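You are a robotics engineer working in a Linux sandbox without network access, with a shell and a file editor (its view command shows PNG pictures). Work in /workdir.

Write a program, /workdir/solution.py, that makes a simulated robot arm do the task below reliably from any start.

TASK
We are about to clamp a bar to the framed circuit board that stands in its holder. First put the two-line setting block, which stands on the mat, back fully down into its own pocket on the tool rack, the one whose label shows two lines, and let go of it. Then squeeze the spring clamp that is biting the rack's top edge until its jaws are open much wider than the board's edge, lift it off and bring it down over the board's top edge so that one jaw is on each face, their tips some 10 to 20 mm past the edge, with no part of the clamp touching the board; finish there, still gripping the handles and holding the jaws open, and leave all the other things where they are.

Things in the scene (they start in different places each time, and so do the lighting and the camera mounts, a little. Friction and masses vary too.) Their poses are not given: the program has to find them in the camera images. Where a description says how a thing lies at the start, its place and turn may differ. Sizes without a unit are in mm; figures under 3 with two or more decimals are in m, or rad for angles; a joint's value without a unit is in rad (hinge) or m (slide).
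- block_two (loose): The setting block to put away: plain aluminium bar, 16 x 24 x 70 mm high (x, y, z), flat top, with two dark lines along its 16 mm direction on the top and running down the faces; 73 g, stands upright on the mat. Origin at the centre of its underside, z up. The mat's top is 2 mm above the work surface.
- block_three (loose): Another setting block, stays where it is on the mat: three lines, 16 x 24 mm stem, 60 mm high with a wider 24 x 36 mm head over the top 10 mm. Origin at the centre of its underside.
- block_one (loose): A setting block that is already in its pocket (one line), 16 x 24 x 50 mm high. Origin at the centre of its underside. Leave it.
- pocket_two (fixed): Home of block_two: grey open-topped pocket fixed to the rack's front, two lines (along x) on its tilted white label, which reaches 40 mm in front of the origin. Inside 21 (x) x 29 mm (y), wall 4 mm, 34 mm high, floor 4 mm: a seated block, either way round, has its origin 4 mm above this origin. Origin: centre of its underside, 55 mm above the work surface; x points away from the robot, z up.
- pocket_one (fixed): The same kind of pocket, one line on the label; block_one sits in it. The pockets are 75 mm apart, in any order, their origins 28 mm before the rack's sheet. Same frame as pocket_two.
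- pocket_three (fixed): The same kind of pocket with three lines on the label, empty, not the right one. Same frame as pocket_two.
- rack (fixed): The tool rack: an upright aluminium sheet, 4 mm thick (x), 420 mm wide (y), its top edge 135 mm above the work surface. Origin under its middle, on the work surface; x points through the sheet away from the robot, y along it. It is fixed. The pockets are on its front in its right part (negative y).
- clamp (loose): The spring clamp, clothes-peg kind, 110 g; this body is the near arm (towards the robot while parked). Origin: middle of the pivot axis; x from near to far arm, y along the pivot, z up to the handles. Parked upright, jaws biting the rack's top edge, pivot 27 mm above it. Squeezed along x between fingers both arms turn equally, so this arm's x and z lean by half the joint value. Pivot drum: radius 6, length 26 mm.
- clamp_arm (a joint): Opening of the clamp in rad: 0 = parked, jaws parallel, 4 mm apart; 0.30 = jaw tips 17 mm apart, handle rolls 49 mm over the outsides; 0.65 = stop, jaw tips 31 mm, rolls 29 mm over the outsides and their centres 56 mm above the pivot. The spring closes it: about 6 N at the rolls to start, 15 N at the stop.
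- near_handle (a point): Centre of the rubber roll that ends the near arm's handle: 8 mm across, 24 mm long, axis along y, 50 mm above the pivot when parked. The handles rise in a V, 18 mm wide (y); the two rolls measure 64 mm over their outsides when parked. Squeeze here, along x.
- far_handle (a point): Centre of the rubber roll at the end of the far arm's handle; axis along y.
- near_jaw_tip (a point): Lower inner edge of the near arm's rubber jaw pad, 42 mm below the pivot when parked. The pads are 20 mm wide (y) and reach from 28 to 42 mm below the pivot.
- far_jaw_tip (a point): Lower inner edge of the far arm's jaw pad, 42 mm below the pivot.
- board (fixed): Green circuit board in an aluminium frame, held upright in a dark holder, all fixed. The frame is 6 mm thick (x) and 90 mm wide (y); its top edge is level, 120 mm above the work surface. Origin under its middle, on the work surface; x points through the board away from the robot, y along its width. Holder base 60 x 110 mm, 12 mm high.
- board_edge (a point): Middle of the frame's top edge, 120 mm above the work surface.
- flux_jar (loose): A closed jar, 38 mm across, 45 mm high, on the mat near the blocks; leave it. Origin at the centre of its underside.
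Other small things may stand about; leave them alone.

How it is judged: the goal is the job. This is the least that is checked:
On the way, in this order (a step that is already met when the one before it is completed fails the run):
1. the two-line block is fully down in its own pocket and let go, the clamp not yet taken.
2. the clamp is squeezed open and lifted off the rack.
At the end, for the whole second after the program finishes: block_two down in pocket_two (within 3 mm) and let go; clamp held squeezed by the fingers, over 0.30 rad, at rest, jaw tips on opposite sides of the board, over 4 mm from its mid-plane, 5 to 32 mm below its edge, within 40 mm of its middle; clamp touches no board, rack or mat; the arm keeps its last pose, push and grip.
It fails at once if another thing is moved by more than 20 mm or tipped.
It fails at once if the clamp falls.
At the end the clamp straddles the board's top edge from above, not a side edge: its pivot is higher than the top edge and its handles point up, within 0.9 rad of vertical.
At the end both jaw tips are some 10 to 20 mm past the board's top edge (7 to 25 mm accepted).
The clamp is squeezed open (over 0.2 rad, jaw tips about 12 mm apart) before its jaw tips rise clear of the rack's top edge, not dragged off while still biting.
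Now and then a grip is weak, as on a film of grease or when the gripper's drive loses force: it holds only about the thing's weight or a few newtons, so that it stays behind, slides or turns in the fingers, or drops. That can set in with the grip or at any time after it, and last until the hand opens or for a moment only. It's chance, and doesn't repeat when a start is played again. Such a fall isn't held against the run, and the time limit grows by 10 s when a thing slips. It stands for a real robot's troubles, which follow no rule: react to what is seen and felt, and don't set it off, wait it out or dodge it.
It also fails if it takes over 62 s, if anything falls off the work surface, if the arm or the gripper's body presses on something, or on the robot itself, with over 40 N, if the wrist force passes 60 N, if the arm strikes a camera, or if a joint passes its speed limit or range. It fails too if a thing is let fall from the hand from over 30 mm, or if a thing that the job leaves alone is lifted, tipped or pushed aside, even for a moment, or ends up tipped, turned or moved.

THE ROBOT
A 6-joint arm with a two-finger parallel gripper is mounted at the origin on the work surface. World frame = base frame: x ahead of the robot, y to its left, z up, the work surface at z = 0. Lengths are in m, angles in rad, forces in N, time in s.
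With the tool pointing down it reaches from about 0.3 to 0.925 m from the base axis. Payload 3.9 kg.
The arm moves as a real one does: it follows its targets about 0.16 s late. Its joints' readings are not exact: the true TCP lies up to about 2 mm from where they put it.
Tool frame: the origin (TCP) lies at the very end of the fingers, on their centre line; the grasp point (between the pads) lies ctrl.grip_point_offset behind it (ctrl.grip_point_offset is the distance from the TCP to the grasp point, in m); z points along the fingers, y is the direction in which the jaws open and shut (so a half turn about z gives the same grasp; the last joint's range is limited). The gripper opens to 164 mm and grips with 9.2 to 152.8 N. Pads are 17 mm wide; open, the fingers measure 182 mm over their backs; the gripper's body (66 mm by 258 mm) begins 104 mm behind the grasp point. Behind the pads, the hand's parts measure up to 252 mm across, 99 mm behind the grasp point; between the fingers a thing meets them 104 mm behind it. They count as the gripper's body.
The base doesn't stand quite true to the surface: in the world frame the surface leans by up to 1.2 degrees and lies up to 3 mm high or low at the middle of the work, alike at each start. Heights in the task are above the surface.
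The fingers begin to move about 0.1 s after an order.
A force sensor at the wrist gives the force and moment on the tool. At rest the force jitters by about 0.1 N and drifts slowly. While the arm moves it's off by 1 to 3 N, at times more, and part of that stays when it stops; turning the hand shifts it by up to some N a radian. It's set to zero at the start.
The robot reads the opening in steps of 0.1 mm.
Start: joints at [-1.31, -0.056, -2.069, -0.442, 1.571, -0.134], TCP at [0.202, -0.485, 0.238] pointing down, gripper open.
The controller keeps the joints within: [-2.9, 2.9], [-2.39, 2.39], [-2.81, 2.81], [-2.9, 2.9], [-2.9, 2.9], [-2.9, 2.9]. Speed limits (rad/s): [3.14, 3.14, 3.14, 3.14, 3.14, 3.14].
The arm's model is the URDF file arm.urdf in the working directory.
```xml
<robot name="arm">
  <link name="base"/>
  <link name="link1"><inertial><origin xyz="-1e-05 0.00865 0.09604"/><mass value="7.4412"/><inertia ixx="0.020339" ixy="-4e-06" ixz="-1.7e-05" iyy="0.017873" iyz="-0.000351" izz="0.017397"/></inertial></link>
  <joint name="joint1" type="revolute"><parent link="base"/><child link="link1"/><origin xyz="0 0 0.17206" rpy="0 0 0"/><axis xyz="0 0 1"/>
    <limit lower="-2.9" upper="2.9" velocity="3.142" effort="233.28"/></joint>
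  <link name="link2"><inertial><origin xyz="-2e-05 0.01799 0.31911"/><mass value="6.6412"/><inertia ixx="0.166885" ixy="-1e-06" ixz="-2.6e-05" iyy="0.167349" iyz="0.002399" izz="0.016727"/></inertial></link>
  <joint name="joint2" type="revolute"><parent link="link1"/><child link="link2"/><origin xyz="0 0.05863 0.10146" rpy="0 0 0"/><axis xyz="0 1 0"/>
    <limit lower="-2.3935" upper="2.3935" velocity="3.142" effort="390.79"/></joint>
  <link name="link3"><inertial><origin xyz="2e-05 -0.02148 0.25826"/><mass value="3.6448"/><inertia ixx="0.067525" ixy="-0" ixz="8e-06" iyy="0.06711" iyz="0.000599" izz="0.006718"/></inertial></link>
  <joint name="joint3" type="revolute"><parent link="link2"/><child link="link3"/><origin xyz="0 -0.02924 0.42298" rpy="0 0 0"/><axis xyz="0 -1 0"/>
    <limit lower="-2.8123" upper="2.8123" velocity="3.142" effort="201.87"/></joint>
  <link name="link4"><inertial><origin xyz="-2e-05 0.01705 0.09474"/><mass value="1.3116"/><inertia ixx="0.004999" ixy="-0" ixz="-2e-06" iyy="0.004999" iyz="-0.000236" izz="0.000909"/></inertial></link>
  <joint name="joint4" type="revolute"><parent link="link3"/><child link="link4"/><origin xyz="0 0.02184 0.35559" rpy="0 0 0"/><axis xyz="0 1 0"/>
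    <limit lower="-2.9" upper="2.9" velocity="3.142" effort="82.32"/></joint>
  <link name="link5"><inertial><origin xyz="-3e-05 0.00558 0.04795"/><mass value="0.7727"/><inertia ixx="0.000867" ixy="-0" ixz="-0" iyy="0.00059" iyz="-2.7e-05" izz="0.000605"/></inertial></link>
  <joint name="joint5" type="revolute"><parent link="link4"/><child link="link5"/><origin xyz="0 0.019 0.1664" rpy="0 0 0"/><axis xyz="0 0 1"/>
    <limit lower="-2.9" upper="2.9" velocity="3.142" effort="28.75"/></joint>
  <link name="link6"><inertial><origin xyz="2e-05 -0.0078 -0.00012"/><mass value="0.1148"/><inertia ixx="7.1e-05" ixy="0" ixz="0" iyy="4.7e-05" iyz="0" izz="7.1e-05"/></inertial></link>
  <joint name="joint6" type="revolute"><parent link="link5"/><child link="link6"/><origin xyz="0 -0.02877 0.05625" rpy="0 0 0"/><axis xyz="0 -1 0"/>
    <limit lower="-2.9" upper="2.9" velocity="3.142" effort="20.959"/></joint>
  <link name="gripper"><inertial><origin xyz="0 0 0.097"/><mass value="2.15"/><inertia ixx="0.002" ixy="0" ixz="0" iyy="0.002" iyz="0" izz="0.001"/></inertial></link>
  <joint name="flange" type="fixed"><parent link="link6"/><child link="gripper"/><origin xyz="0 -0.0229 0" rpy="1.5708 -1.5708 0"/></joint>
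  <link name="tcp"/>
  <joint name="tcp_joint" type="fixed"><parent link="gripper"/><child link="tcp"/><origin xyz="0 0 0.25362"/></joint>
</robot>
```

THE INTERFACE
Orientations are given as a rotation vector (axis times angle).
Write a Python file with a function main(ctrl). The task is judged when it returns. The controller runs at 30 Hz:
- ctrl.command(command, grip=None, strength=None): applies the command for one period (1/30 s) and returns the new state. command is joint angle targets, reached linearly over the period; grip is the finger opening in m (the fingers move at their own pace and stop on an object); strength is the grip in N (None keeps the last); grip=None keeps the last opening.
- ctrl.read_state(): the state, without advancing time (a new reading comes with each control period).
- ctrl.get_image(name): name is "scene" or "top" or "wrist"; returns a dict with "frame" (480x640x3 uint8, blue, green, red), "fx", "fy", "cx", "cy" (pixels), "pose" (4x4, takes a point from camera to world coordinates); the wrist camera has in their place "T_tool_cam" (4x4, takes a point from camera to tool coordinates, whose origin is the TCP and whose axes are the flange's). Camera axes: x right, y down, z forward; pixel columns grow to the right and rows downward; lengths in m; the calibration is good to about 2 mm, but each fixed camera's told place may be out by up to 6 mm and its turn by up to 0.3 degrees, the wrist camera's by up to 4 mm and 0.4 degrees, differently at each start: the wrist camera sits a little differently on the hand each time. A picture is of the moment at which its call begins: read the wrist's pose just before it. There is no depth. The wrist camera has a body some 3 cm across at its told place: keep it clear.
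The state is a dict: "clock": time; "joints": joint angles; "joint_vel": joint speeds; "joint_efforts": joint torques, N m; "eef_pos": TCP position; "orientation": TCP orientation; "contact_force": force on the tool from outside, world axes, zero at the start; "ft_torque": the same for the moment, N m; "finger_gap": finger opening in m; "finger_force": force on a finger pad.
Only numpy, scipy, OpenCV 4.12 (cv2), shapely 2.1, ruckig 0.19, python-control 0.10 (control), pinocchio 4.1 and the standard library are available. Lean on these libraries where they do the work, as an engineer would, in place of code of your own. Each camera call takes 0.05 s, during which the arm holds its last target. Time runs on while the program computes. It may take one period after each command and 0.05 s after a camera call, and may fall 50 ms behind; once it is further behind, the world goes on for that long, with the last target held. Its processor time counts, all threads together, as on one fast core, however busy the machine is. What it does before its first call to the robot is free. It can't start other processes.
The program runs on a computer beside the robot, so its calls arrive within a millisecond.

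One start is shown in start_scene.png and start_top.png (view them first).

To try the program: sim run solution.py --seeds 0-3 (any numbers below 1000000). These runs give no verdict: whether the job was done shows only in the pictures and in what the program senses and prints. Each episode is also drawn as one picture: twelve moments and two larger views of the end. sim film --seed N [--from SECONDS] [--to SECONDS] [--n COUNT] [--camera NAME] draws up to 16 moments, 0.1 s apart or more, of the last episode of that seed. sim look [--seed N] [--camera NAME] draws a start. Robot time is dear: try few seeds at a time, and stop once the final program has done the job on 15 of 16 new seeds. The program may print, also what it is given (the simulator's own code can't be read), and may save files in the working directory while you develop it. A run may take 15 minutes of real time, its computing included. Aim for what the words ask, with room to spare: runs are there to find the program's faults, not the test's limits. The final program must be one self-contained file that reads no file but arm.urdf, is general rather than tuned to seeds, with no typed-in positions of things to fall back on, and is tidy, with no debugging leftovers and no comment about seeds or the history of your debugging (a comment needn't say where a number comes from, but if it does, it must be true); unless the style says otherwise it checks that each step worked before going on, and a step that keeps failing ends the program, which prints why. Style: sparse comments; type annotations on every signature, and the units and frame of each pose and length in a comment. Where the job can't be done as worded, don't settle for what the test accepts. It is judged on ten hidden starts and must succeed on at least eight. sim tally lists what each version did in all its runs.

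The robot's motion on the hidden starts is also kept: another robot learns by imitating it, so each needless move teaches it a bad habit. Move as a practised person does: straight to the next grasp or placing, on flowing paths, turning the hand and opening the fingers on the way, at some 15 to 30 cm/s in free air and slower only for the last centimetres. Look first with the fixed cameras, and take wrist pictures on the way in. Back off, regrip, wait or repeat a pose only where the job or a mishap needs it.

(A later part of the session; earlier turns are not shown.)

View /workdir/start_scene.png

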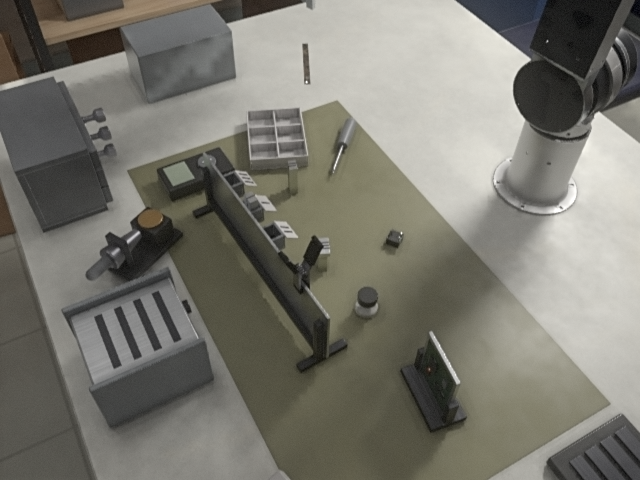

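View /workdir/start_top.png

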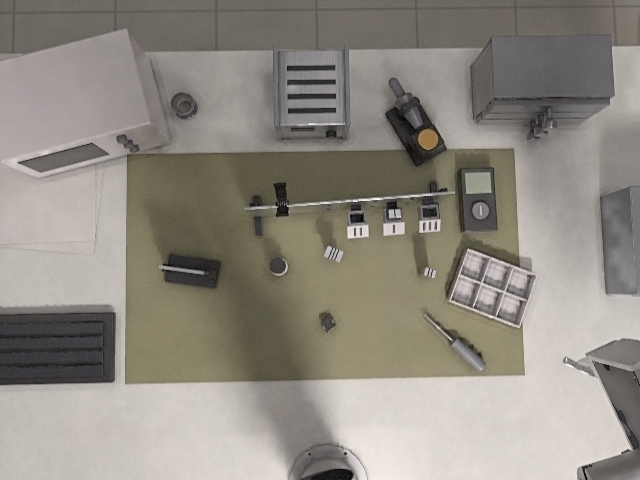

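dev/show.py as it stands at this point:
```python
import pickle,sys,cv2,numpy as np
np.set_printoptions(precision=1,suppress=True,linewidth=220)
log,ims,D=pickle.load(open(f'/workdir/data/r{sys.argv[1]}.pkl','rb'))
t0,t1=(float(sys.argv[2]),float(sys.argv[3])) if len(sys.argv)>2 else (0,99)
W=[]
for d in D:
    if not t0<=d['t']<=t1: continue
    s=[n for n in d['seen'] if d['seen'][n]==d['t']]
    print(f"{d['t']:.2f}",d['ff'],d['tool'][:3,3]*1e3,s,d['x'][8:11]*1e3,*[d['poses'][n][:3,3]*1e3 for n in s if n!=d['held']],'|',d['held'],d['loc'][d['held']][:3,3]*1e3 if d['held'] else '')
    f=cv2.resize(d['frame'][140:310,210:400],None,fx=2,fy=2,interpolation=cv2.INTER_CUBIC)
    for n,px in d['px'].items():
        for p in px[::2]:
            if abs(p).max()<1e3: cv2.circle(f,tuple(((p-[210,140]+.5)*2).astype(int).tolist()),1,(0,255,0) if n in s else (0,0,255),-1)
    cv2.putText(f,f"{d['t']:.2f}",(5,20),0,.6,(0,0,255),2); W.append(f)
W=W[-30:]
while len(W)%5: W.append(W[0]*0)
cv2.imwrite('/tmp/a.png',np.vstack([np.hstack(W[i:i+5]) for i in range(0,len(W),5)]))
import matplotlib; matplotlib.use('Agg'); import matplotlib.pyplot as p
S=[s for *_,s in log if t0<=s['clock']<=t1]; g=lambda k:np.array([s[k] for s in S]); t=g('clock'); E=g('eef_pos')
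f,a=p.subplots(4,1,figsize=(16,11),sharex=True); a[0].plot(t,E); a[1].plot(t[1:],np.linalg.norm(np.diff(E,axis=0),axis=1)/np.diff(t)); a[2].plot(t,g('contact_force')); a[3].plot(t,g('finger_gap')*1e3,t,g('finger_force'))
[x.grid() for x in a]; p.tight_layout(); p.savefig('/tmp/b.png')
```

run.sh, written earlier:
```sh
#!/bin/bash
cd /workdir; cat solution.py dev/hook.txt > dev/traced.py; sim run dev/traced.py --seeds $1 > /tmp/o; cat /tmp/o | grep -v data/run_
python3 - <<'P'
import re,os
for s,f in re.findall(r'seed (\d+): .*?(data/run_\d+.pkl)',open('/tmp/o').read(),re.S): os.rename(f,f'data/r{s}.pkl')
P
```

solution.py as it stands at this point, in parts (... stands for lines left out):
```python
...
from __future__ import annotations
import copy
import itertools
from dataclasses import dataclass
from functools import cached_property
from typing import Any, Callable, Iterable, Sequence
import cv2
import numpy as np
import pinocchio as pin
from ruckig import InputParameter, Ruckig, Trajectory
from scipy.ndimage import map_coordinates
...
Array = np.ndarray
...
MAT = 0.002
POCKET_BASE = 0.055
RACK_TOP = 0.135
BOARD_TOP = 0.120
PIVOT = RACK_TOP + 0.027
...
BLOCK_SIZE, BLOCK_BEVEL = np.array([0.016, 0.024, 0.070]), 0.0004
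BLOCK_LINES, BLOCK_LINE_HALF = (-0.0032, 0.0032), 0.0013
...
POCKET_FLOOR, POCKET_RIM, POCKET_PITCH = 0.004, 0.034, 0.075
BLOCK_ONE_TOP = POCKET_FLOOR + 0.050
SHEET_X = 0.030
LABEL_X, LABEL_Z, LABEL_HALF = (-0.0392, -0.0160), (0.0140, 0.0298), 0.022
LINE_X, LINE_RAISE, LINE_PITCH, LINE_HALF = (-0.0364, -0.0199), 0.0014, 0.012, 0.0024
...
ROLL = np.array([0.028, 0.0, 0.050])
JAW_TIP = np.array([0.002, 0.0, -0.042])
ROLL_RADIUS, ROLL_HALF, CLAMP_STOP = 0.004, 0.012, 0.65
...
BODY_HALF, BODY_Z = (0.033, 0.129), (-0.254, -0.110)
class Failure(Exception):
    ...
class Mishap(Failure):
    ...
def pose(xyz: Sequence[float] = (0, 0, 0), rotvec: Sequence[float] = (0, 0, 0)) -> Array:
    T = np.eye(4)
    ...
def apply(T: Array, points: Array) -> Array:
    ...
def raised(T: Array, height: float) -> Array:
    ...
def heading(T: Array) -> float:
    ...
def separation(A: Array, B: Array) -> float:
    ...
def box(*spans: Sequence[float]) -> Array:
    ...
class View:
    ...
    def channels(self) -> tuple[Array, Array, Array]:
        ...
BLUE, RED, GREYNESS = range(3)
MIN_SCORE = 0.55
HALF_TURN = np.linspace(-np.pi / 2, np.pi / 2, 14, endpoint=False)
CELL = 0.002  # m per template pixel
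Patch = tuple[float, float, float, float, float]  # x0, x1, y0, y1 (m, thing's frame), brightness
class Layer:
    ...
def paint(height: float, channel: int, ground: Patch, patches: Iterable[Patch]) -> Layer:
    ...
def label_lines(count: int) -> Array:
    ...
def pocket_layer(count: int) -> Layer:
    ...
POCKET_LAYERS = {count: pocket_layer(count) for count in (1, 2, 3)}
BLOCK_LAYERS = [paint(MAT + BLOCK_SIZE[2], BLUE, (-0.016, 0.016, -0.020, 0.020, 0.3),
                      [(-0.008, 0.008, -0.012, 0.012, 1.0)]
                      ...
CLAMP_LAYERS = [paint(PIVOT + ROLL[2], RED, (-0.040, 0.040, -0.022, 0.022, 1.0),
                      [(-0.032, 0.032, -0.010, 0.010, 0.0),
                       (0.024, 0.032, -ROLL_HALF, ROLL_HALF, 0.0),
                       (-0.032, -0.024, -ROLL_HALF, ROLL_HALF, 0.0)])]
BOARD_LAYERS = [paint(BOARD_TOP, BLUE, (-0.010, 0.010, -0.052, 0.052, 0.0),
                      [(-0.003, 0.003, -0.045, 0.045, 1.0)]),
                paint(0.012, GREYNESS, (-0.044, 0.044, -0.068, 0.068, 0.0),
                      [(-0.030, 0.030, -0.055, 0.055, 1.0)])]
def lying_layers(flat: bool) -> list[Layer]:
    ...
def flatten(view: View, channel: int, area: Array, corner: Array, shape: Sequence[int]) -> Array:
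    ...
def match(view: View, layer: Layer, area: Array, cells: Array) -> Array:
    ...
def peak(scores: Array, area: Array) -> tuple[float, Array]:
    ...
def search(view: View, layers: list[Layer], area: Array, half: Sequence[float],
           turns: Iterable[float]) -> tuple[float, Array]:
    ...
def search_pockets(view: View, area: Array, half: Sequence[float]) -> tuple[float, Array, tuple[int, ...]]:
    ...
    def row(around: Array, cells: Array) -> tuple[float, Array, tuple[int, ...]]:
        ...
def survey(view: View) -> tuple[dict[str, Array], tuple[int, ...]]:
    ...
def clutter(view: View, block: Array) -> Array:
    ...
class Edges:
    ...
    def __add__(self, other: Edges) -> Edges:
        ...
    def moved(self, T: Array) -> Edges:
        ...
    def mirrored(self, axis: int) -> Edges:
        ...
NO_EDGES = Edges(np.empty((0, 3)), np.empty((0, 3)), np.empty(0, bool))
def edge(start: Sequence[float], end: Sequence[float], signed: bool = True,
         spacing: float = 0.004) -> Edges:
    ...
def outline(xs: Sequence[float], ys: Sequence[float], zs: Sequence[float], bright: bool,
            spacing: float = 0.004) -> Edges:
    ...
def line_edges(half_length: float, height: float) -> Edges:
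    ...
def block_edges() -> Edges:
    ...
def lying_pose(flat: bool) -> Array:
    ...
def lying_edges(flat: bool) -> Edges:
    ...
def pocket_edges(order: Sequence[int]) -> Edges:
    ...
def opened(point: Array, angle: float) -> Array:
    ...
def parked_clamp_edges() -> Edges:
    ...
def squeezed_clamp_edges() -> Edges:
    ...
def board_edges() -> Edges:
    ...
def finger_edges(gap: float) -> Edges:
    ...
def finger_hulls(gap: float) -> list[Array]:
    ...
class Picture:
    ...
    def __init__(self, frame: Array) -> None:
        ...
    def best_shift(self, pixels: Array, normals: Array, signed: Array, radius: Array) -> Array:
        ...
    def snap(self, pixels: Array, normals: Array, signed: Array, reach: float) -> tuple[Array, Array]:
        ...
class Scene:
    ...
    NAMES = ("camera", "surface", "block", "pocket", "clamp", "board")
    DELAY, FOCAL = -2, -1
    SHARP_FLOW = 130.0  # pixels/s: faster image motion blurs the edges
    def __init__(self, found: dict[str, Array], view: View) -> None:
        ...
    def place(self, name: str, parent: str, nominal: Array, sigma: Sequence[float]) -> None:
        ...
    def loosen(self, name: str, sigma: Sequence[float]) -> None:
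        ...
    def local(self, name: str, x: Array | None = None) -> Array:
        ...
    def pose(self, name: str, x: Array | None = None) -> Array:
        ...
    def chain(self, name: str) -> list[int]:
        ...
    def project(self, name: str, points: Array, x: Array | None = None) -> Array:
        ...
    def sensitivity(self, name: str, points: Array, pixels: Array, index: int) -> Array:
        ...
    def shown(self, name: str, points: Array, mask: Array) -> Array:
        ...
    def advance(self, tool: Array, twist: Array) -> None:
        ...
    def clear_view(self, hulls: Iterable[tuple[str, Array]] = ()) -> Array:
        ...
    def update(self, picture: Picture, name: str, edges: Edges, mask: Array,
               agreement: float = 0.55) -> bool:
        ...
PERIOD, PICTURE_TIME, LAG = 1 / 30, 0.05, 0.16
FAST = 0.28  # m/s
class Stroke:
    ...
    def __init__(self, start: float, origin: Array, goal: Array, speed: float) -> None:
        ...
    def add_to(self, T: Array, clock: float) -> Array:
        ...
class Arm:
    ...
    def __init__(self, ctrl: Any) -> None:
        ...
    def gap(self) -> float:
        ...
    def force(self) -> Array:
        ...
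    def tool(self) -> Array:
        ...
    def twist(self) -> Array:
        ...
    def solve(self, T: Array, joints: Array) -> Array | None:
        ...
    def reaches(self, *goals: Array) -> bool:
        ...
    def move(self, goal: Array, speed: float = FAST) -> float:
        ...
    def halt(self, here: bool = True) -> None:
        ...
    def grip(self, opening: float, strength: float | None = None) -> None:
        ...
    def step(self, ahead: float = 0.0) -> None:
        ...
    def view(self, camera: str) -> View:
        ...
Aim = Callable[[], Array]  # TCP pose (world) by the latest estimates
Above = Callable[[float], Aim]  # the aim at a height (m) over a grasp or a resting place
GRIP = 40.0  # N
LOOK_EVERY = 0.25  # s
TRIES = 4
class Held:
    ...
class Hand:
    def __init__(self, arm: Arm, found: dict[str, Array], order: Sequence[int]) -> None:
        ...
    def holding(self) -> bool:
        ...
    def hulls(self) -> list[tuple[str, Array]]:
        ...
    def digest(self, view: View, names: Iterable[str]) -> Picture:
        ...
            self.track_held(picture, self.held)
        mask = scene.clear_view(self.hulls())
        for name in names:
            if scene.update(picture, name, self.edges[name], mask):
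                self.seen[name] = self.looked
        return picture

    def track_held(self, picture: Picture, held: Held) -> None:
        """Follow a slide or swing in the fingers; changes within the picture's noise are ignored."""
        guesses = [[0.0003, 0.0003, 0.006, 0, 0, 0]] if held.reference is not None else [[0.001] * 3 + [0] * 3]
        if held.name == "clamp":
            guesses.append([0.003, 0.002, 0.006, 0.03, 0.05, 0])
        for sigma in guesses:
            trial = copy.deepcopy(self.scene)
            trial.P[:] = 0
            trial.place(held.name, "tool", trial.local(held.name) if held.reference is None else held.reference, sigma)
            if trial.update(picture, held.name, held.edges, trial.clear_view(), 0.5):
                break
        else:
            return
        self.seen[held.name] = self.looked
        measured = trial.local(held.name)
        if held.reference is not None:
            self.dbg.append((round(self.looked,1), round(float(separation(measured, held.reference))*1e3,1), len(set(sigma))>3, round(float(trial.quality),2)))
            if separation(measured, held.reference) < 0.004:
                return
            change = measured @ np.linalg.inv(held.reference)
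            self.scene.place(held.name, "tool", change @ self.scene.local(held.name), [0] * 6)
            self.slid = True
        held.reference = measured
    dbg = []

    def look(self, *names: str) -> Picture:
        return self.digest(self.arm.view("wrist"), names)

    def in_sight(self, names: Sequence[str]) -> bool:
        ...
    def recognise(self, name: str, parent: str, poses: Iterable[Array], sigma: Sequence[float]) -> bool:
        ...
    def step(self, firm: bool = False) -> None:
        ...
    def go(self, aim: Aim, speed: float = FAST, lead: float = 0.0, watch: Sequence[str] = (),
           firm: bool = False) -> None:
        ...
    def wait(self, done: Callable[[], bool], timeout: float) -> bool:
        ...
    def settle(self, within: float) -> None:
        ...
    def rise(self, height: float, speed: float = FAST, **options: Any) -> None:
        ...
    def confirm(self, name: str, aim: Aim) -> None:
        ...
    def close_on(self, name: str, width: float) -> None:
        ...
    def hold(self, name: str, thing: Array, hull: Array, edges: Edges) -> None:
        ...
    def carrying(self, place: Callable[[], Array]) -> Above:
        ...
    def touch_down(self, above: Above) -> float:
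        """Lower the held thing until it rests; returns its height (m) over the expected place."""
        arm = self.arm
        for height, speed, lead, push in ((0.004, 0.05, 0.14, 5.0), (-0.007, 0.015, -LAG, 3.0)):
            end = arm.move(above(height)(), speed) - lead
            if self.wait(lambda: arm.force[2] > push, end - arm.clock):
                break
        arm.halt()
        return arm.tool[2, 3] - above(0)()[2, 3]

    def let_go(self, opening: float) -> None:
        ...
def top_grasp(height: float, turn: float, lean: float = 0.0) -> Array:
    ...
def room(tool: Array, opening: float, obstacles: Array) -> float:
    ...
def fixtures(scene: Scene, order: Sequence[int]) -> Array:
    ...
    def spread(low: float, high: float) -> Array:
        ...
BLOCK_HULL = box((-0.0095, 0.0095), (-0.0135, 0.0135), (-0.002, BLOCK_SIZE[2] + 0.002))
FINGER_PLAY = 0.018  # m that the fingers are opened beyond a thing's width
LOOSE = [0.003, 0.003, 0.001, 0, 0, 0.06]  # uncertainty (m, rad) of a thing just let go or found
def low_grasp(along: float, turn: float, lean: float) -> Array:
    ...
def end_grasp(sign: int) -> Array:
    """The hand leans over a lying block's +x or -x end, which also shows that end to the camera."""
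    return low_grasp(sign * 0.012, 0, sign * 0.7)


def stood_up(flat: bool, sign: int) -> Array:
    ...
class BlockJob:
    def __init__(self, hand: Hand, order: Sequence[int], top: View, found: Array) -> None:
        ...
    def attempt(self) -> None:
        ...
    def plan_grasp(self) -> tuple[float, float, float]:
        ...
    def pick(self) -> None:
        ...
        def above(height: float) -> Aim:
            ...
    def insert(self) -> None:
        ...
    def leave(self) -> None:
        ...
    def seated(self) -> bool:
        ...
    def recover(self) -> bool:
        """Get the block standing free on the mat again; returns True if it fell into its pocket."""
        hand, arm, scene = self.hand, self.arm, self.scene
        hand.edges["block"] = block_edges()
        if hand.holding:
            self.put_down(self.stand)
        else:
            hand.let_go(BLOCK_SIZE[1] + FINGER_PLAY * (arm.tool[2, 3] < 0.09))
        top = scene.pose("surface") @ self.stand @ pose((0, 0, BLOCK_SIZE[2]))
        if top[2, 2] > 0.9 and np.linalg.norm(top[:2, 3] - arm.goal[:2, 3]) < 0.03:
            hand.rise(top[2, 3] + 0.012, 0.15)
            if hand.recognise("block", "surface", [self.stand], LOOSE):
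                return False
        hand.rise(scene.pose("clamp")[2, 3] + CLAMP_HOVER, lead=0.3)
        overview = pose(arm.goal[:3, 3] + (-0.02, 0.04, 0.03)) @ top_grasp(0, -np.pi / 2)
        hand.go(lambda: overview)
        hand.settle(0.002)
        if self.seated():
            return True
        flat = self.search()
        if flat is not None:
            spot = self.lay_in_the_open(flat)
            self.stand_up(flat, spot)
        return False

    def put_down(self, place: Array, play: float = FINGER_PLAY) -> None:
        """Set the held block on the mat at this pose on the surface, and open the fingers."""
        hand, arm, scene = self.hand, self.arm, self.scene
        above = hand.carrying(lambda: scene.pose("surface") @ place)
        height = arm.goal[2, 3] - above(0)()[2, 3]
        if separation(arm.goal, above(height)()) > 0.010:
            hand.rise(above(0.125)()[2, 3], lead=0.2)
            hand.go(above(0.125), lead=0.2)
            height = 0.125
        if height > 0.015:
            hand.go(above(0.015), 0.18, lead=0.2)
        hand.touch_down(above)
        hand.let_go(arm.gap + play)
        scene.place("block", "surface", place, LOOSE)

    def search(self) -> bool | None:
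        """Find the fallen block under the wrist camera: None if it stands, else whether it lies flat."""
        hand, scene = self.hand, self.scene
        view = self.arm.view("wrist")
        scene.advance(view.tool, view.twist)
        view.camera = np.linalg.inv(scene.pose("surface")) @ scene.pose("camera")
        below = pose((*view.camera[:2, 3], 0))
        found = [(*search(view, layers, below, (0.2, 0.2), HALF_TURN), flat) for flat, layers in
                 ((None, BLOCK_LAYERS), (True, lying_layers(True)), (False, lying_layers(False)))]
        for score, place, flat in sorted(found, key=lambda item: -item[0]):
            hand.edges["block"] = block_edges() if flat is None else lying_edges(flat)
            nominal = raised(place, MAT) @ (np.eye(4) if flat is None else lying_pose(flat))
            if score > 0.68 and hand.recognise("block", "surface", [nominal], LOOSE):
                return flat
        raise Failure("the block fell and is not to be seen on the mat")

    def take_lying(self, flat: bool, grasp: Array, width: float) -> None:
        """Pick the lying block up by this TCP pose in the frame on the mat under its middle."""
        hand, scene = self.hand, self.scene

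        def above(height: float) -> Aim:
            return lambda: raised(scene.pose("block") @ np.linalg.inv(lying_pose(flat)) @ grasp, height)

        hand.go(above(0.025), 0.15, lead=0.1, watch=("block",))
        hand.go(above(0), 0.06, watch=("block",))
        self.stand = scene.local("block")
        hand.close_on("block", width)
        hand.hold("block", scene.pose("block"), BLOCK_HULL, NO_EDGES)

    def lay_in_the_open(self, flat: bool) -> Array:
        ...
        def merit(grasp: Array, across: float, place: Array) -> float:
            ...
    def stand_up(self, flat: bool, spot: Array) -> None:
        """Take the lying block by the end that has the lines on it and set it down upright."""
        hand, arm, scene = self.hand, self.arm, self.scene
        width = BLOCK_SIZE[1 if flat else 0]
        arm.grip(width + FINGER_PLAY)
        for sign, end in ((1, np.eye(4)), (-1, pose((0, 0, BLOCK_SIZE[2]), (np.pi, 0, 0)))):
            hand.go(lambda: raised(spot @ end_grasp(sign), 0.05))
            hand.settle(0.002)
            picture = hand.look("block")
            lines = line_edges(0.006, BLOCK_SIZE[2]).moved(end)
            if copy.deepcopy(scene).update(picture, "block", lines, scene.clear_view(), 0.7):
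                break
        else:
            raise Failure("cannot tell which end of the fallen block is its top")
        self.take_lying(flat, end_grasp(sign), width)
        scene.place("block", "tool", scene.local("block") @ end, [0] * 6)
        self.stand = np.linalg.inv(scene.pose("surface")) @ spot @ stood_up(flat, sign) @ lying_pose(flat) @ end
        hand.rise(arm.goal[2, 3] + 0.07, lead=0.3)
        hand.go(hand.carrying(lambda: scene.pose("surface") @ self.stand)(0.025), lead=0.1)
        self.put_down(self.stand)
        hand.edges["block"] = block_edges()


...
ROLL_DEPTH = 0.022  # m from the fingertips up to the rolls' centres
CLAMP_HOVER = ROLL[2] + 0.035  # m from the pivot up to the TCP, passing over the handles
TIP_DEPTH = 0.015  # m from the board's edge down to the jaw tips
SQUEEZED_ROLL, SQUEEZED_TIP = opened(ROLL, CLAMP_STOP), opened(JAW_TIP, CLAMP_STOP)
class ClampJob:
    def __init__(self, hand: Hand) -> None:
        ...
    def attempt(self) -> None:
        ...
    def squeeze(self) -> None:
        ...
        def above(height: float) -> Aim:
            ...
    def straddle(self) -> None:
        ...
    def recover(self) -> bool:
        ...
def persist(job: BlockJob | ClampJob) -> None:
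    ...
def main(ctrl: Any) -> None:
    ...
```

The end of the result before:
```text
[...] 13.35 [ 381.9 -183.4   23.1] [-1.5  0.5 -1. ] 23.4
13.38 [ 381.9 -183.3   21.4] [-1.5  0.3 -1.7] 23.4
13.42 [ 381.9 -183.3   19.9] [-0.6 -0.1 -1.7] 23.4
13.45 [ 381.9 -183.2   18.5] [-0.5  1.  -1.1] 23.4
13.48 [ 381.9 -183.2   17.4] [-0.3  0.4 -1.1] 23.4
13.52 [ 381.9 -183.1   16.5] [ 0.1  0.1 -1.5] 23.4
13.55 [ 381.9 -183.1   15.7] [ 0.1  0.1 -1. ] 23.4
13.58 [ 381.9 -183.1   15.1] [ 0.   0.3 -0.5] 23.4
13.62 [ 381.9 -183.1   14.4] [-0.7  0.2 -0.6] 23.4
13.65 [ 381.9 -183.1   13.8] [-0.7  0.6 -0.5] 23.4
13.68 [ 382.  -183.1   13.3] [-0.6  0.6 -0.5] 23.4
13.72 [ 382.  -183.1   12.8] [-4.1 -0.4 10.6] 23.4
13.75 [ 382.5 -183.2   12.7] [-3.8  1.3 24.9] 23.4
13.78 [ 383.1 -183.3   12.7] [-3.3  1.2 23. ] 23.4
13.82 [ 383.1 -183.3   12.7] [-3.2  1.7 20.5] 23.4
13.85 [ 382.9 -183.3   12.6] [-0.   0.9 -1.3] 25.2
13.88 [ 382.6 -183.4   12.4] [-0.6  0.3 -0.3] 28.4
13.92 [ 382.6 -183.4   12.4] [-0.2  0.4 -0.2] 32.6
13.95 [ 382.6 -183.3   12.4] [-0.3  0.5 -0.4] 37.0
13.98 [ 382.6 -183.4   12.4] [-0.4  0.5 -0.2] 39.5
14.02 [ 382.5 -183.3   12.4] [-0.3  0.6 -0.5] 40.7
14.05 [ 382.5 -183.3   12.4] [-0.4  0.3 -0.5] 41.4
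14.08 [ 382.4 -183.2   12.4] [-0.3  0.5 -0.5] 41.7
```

```bash
cd /workdir; python3 - <<'E'
s=open('solution.py').read()
def R(a,b):
    global s
    assert a in s,a
    s=s.replace(a,b)
R("> 25:","> 30:");R("(-0.007, 0.015, -LAG","(-0.007, 0.012, -LAG")
a=s.index("    def track_held");b=s.index("    def look(")
s=s[:a]+'''    def track_held(self, picture: Picture, held: Held) -> None:
        """Follow a slide or swing in the fingers; changes too small to matter are taken as noise."""
        known = self.scene.local(held.name)
        before = known if held.reference is None else held.reference
        guesses = [[0.0005, 0.0005, 0.006, 0, 0, 0]]
        if held.name == "clamp":
            guesses.append([0.003, 0.002, 0.006, 0.03, 0.05, 0])
        for sigma in guesses:
            trial = copy.deepcopy(self.scene)
            trial.P[:] = 0
            trial.place(held.name, "tool", before, sigma)
            if trial.update(picture, held.name, held.edges, trial.clear_view(), 0.5):
                self.seen[held.name] = self.looked
                after, foot = trial.local(held.name), np.array([0, 0, held.hull[:, 2].min()])
                self.dbg.append((round(self.looked,1), ((apply(after, foot) - apply(before, foot))*1e3).round(1).tolist(), round(float(trial.quality),2)))
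                if np.any(np.abs(apply(after, foot) - apply(before, foot)) > (0.008, 0.003, 0.004)):
                    self.scene.place(held.name, "tool", after @ np.linalg.inv(before) @ known, [0] * 6)
                    self.slid, held.reference = True, after
                elif held.reference is None and sigma is guesses[0]:
                    held.reference = after
                return
    dbg = []

'''+s[b:]
a=s.index("        overview = pose(");b=s.index("    def put_down")
s=s[:a]+'''        lost_at = arm.goal[:3, 3]
        for left in (0.06, 0.25, -0.13):
            overview = pose(lost_at + (-0.02, left, 0.03)) @ top_grasp(0, -np.pi / 2)
            hand.go(lambda: overview)
            hand.settle(0.002)
            if self.seated():
                return True
            for flat in self.sightings():
                if flat is not None:
                    self.stand_up(flat, self.lay_in_the_open(flat))
                return False
        raise Failure("the block fell and is not to be seen on the mat")

'''+s[b:]
a=s.index("    def search(self)");b=s.index("    def take_lying")
s=s[:a]+'''    def spot_fallen(self) -> str | None:
        """Search the mat under the wrist camera; says how the block is found: upright, flat or on edge."""
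        hand, scene = self.hand, self.scene
        view = self.arm.view("wrist")
        scene.advance(view.tool, view.twist)
        view.camera = np.linalg.inv(scene.pose("surface")) @ scene.pose("camera")
        below = pose((*view.camera[:2, 3], 0))
        ways = {"upright": (BLOCK_LAYERS, block_edges(), np.eye(4))}
        for way, flat in (("flat", True), ("on edge", False)):
            ways[way] = lying_layers(flat), lying_edges(flat), lying_pose(flat)
        found = {way: search(view, layers, below, (0.2, 0.2), HALF_TURN) for way, (layers, _, _) in ways.items()}
        way = max(found, key=lambda w: found[w][0])
        print({w:round(f[0],2) for w,f in found.items()})
        (score, place), (_, edges, lie) = found[way], ways[way]
        hand.edges["block"] = edges
        if score > 0.7 and hand.recognise("block", "surface", [raised(place, MAT) @ lie], LOOSE):
            return way
        hand.edges["block"] = block_edges()
        return None

'''+s[b:]
R('''            for flat in self.sightings():
                if flat is not None:
                    self.stand_up(flat, self.lay_in_the_open(flat))
                return False
''','''            if way := self.spot_fallen():
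                if way != "upright":
                    self.stand_up(way == "flat", self.lay_in_the_open(way == "flat"))
                return False
''')
a=s.index("        for sign, end in ((1");b=s.index("        self.take_lying(flat, end_grasp(sign)")
s=s[:a]+'''        hand.go(lambda: raised(spot @ end_grasp(1), 0.04))
        hand.settle(0.002)
        picture = hand.look("block")
        t=copy.deepcopy(scene); t.quality=0; print('end',t.update(picture, "block", line_edges(0.006, BLOCK_SIZE[2]), scene.clear_view(), 0.7),t.quality)
        if copy.deepcopy(scene).update(picture, "block", line_edges(0.006, BLOCK_SIZE[2]), scene.clear_view(), 0.7):
            sign, end = 1, np.eye(4)
        else:
            sign, end = -1, pose((0, 0, BLOCK_SIZE[2]), (np.pi, 0, 0))
            hand.go(lambda: raised(spot @ end_grasp(-1), 0.04), lead=0.1)
'''+s[b:]
R("end, which also shows that end to the camera.","end; over +x the camera sees that end's face.")
open('solution.py','w').write(s)
E
dev/run.sh 16 "('block',0.9,0.4,0.002)"; dev/run.sh 18-19 "('block',0.7,0.2,0.002)"
```

```text
seed 16: ran (36.0 s, 1.22 s of it while the program computed)
  peaks (forces smoothed over 0.04 s; joint_speed as a share of its limit): {'wrist_N': 20.54, 'joint_speed': 0.57}
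    At 5.1 s the block slipped in the fingers.
    {'upright': 0.66, 'flat': 0.91, 'on edge': 0.64}
    end False 0.0
    seat 0.9 [-2.5 -0.   5.9]
    Done: the block is in its pocket and the open clamp straddles the board. [(3.5, [-0.0, -0.0, 0.9], 0.96), (3.8, [-0.1, -0.0, 0.1], 0.96), (4.2, [-0.1, 0.0, -0.1], 0.96), (23.5, [-0.1, -0.1, 0.2], 0.62), (23.8, [-0.1, -0.0, 0.2], 0.62), (25.5, [-0.1, 0.0, 0.1], 0.92), (30.4, [0.3, -0.7, -0.9], 0.73), (30.8, [0.2, -0.2, -0.4], 0.73), (32.3, [0.1, -0.5, 0.8], 0.72), (32.7, [0.1, -0.5, 0.5], 0.67), (33.0, [0.1, -0.5, 0.3], 0.67), (33.3, [0.1, -0.5, 0.6], 0.68)]
seed 16 drawn, picture: /workdir/pics/film_38_16.png
1 run
seed 18: ran (37.38 s, 0.53 s of it while the program computed)
  peaks (forces smoothed over 0.04 s; joint_speed as a share of its limit): {'wrist_N': 11.48, 'joint_speed': 0.44}
    At 5.4 s the block slipped in the fingers.
    {'upright': 0.74, 'flat': 0.54, 'on edge': 0.7}
    {'upright': 0.69, 'flat': 0.6, 'on edge': 0.94}
    end False 0.15625
    seat 2.1 [-2.2  1.9  9.4]
    Done: the block is in its pocket and the open clamp straddles the board. [(4.1, [0.0, -0.0, 0.5], 0.62), (4.5, [0.0, -0.1, -0.5], 0.62), (26.0, [0.0, 0.1, 0.6], 0.62), (26.4, [0.0, 0.0, 0.4], 0.62), (28.0, [0.0, 0.0, 0.3], 0.75), (32.9, [0.2, 0.5, -1.2], 0.87), (33.2, [0.1, 0.2, -0.6], 0.77), (34.5, [0.2, 0.3, -1.0], 0.72), (34.8, [0.2, 0.4, -1.5], 0.68), (35.2, [0.3, 0.4, -1.4], 0.72), (35.4, [0.2, 0.3, -1.1], 0.73)]
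seed 19: ran (33.65 s, 1.03 s of it while the program computed)
  peaks (forces smoothed over 0.04 s; joint_speed as a share of its limit): {'wrist_N': 12.85, 'joint_speed': 1.03}
    At 5.2 s the block slipped in the fingers.
    {'upright': 0.68, 'flat': 0.59, 'on edge': 0.97}
    end True 1.0
    At 24.0 s the block slipped in the fingers.
    {'upright': 0.58, 'flat': 0.57, 'on edge': 0.69}
    {'upright': 0.66, 'flat': 0.59, 'on edge': 0.76}
    {'upright': 0.63, 'flat': 0.42, 'on edge': 0.44}
    Stopped: the block fell and is not to be seen on the mat.
seed 18 drawn, picture: /workdir/pics/film_40_18.png
seed 19 drawn, picture: /workdir/pics/film_40_19.png
2 run
```

```bash
cd /workdir; python3 dev/show.py 19 14 34; python3 - <<'E'
import pickle,numpy as np
np.set_printoptions(precision=2,suppress=True,linewidth=200)
log,ims,D=pickle.load(open('/workdir/data/r19.pkl','rb'))
V=np.array([s['joint_vel'] for *_,s in log]); i=abs(V).max(1).argmax()
for q,g,s in log[i-12:i+13:4]: print(round(s['clock'],2),q,s['joint_vel'])
E
```

View /tmp/b.png

View /workdir/pics/film_40_19.png

```text
15.47 3 [ 337.7 -461.8   47.1] ['block'] [-1.7  8.9  4. ] [ 336.5 -413.5   11.7] | None 
15.82 3 [ 338.5 -462.3   43. ] ['block'] [-1.7  8.8  4.1] [ 336.4 -413.6   11.7] | None 
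16.17 3 [ 338.3 -461.1   31. ] [] [-1.7  8.8  4.1] | None 
16.85 3 [ 338.6 -460.6    8.6] [] [-1.7  8.8  4.1] | block [-37.7   0.   28.3]
21.67 3 [ 339.5 -452.6  143. ] ['block'] [-1.6  8.6  3.9] [ 337.5 -446.6   -2.3] | None 
22.02 3 [ 337.9 -448.2  111.2] ['block'] [-1.7  8.7  3.7] [ 337.7 -446.3   -2.6] | None 
22.37 3 [ 338.  -446.8   73.8] ['block'] [-1.8  8.8  4.2] [ 337.3 -446.3   -2.5] | None 
22.72 3 [ 337.5 -446.5   43.4] [] [-1.8  8.8  4.2] | None 
23.13 3 [ 337.5 -446.9   39.7] ['block'] [-1.8  8.8  4.2] | block [ 0.4  0.  63. ]
25.78 3 [ 337.4 -446.9   77.2] [] [-1.8  8.8  4.2] | None 
27.50 3 [ 317.6 -387.7  277.9] [] [-1.8  8.8  4.2] | None 
28.90 3 [ 317.3 -198.1  277.8] [] [-1.8  8.8  4.2] | None 
29.07 3 [ 317.2 -196.9  277.6] [] [-1.8  8.8  4.2] | None 
31.08 3 [ 317.2 -575.7  277.4] [] [-1.8  8.8  4.2] | None 
18.9 [-1.03  0.35 -2.28 -1.14  1.53  0.49] [ 0.31 -0.18 -1.37 -2.47 -0.56  0.36]
19.03 [-0.98  0.44 -2.42 -1.52  1.43  0.53] [ 0.37  0.31 -1.18 -2.74 -0.67  0.32]
19.17 [-0.92  0.63 -2.51 -1.96  1.31  0.56] [ 0.43  0.96 -0.91 -3.05 -0.79  0.25]
19.3 [-0.85  0.88 -2.54 -2.38  1.19  0.57] [ 0.47  1.6  -0.5  -3.22 -0.9   0.15]
19.43 [-0.8   1.08 -2.5  -2.66  1.08  0.56] [ 0.45  1.73  0.   -2.71 -0.88  0.01]
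19.57 [-0.78  1.17 -2.47 -2.77  1.04  0.55] [ 0.3   1.11  0.22 -1.52 -0.59 -0.07]
19.7 [-0.78  1.18 -2.47 -2.78  1.03  0.55] [ 0.11  0.4   0.12 -0.53 -0.22 -0.04]
```

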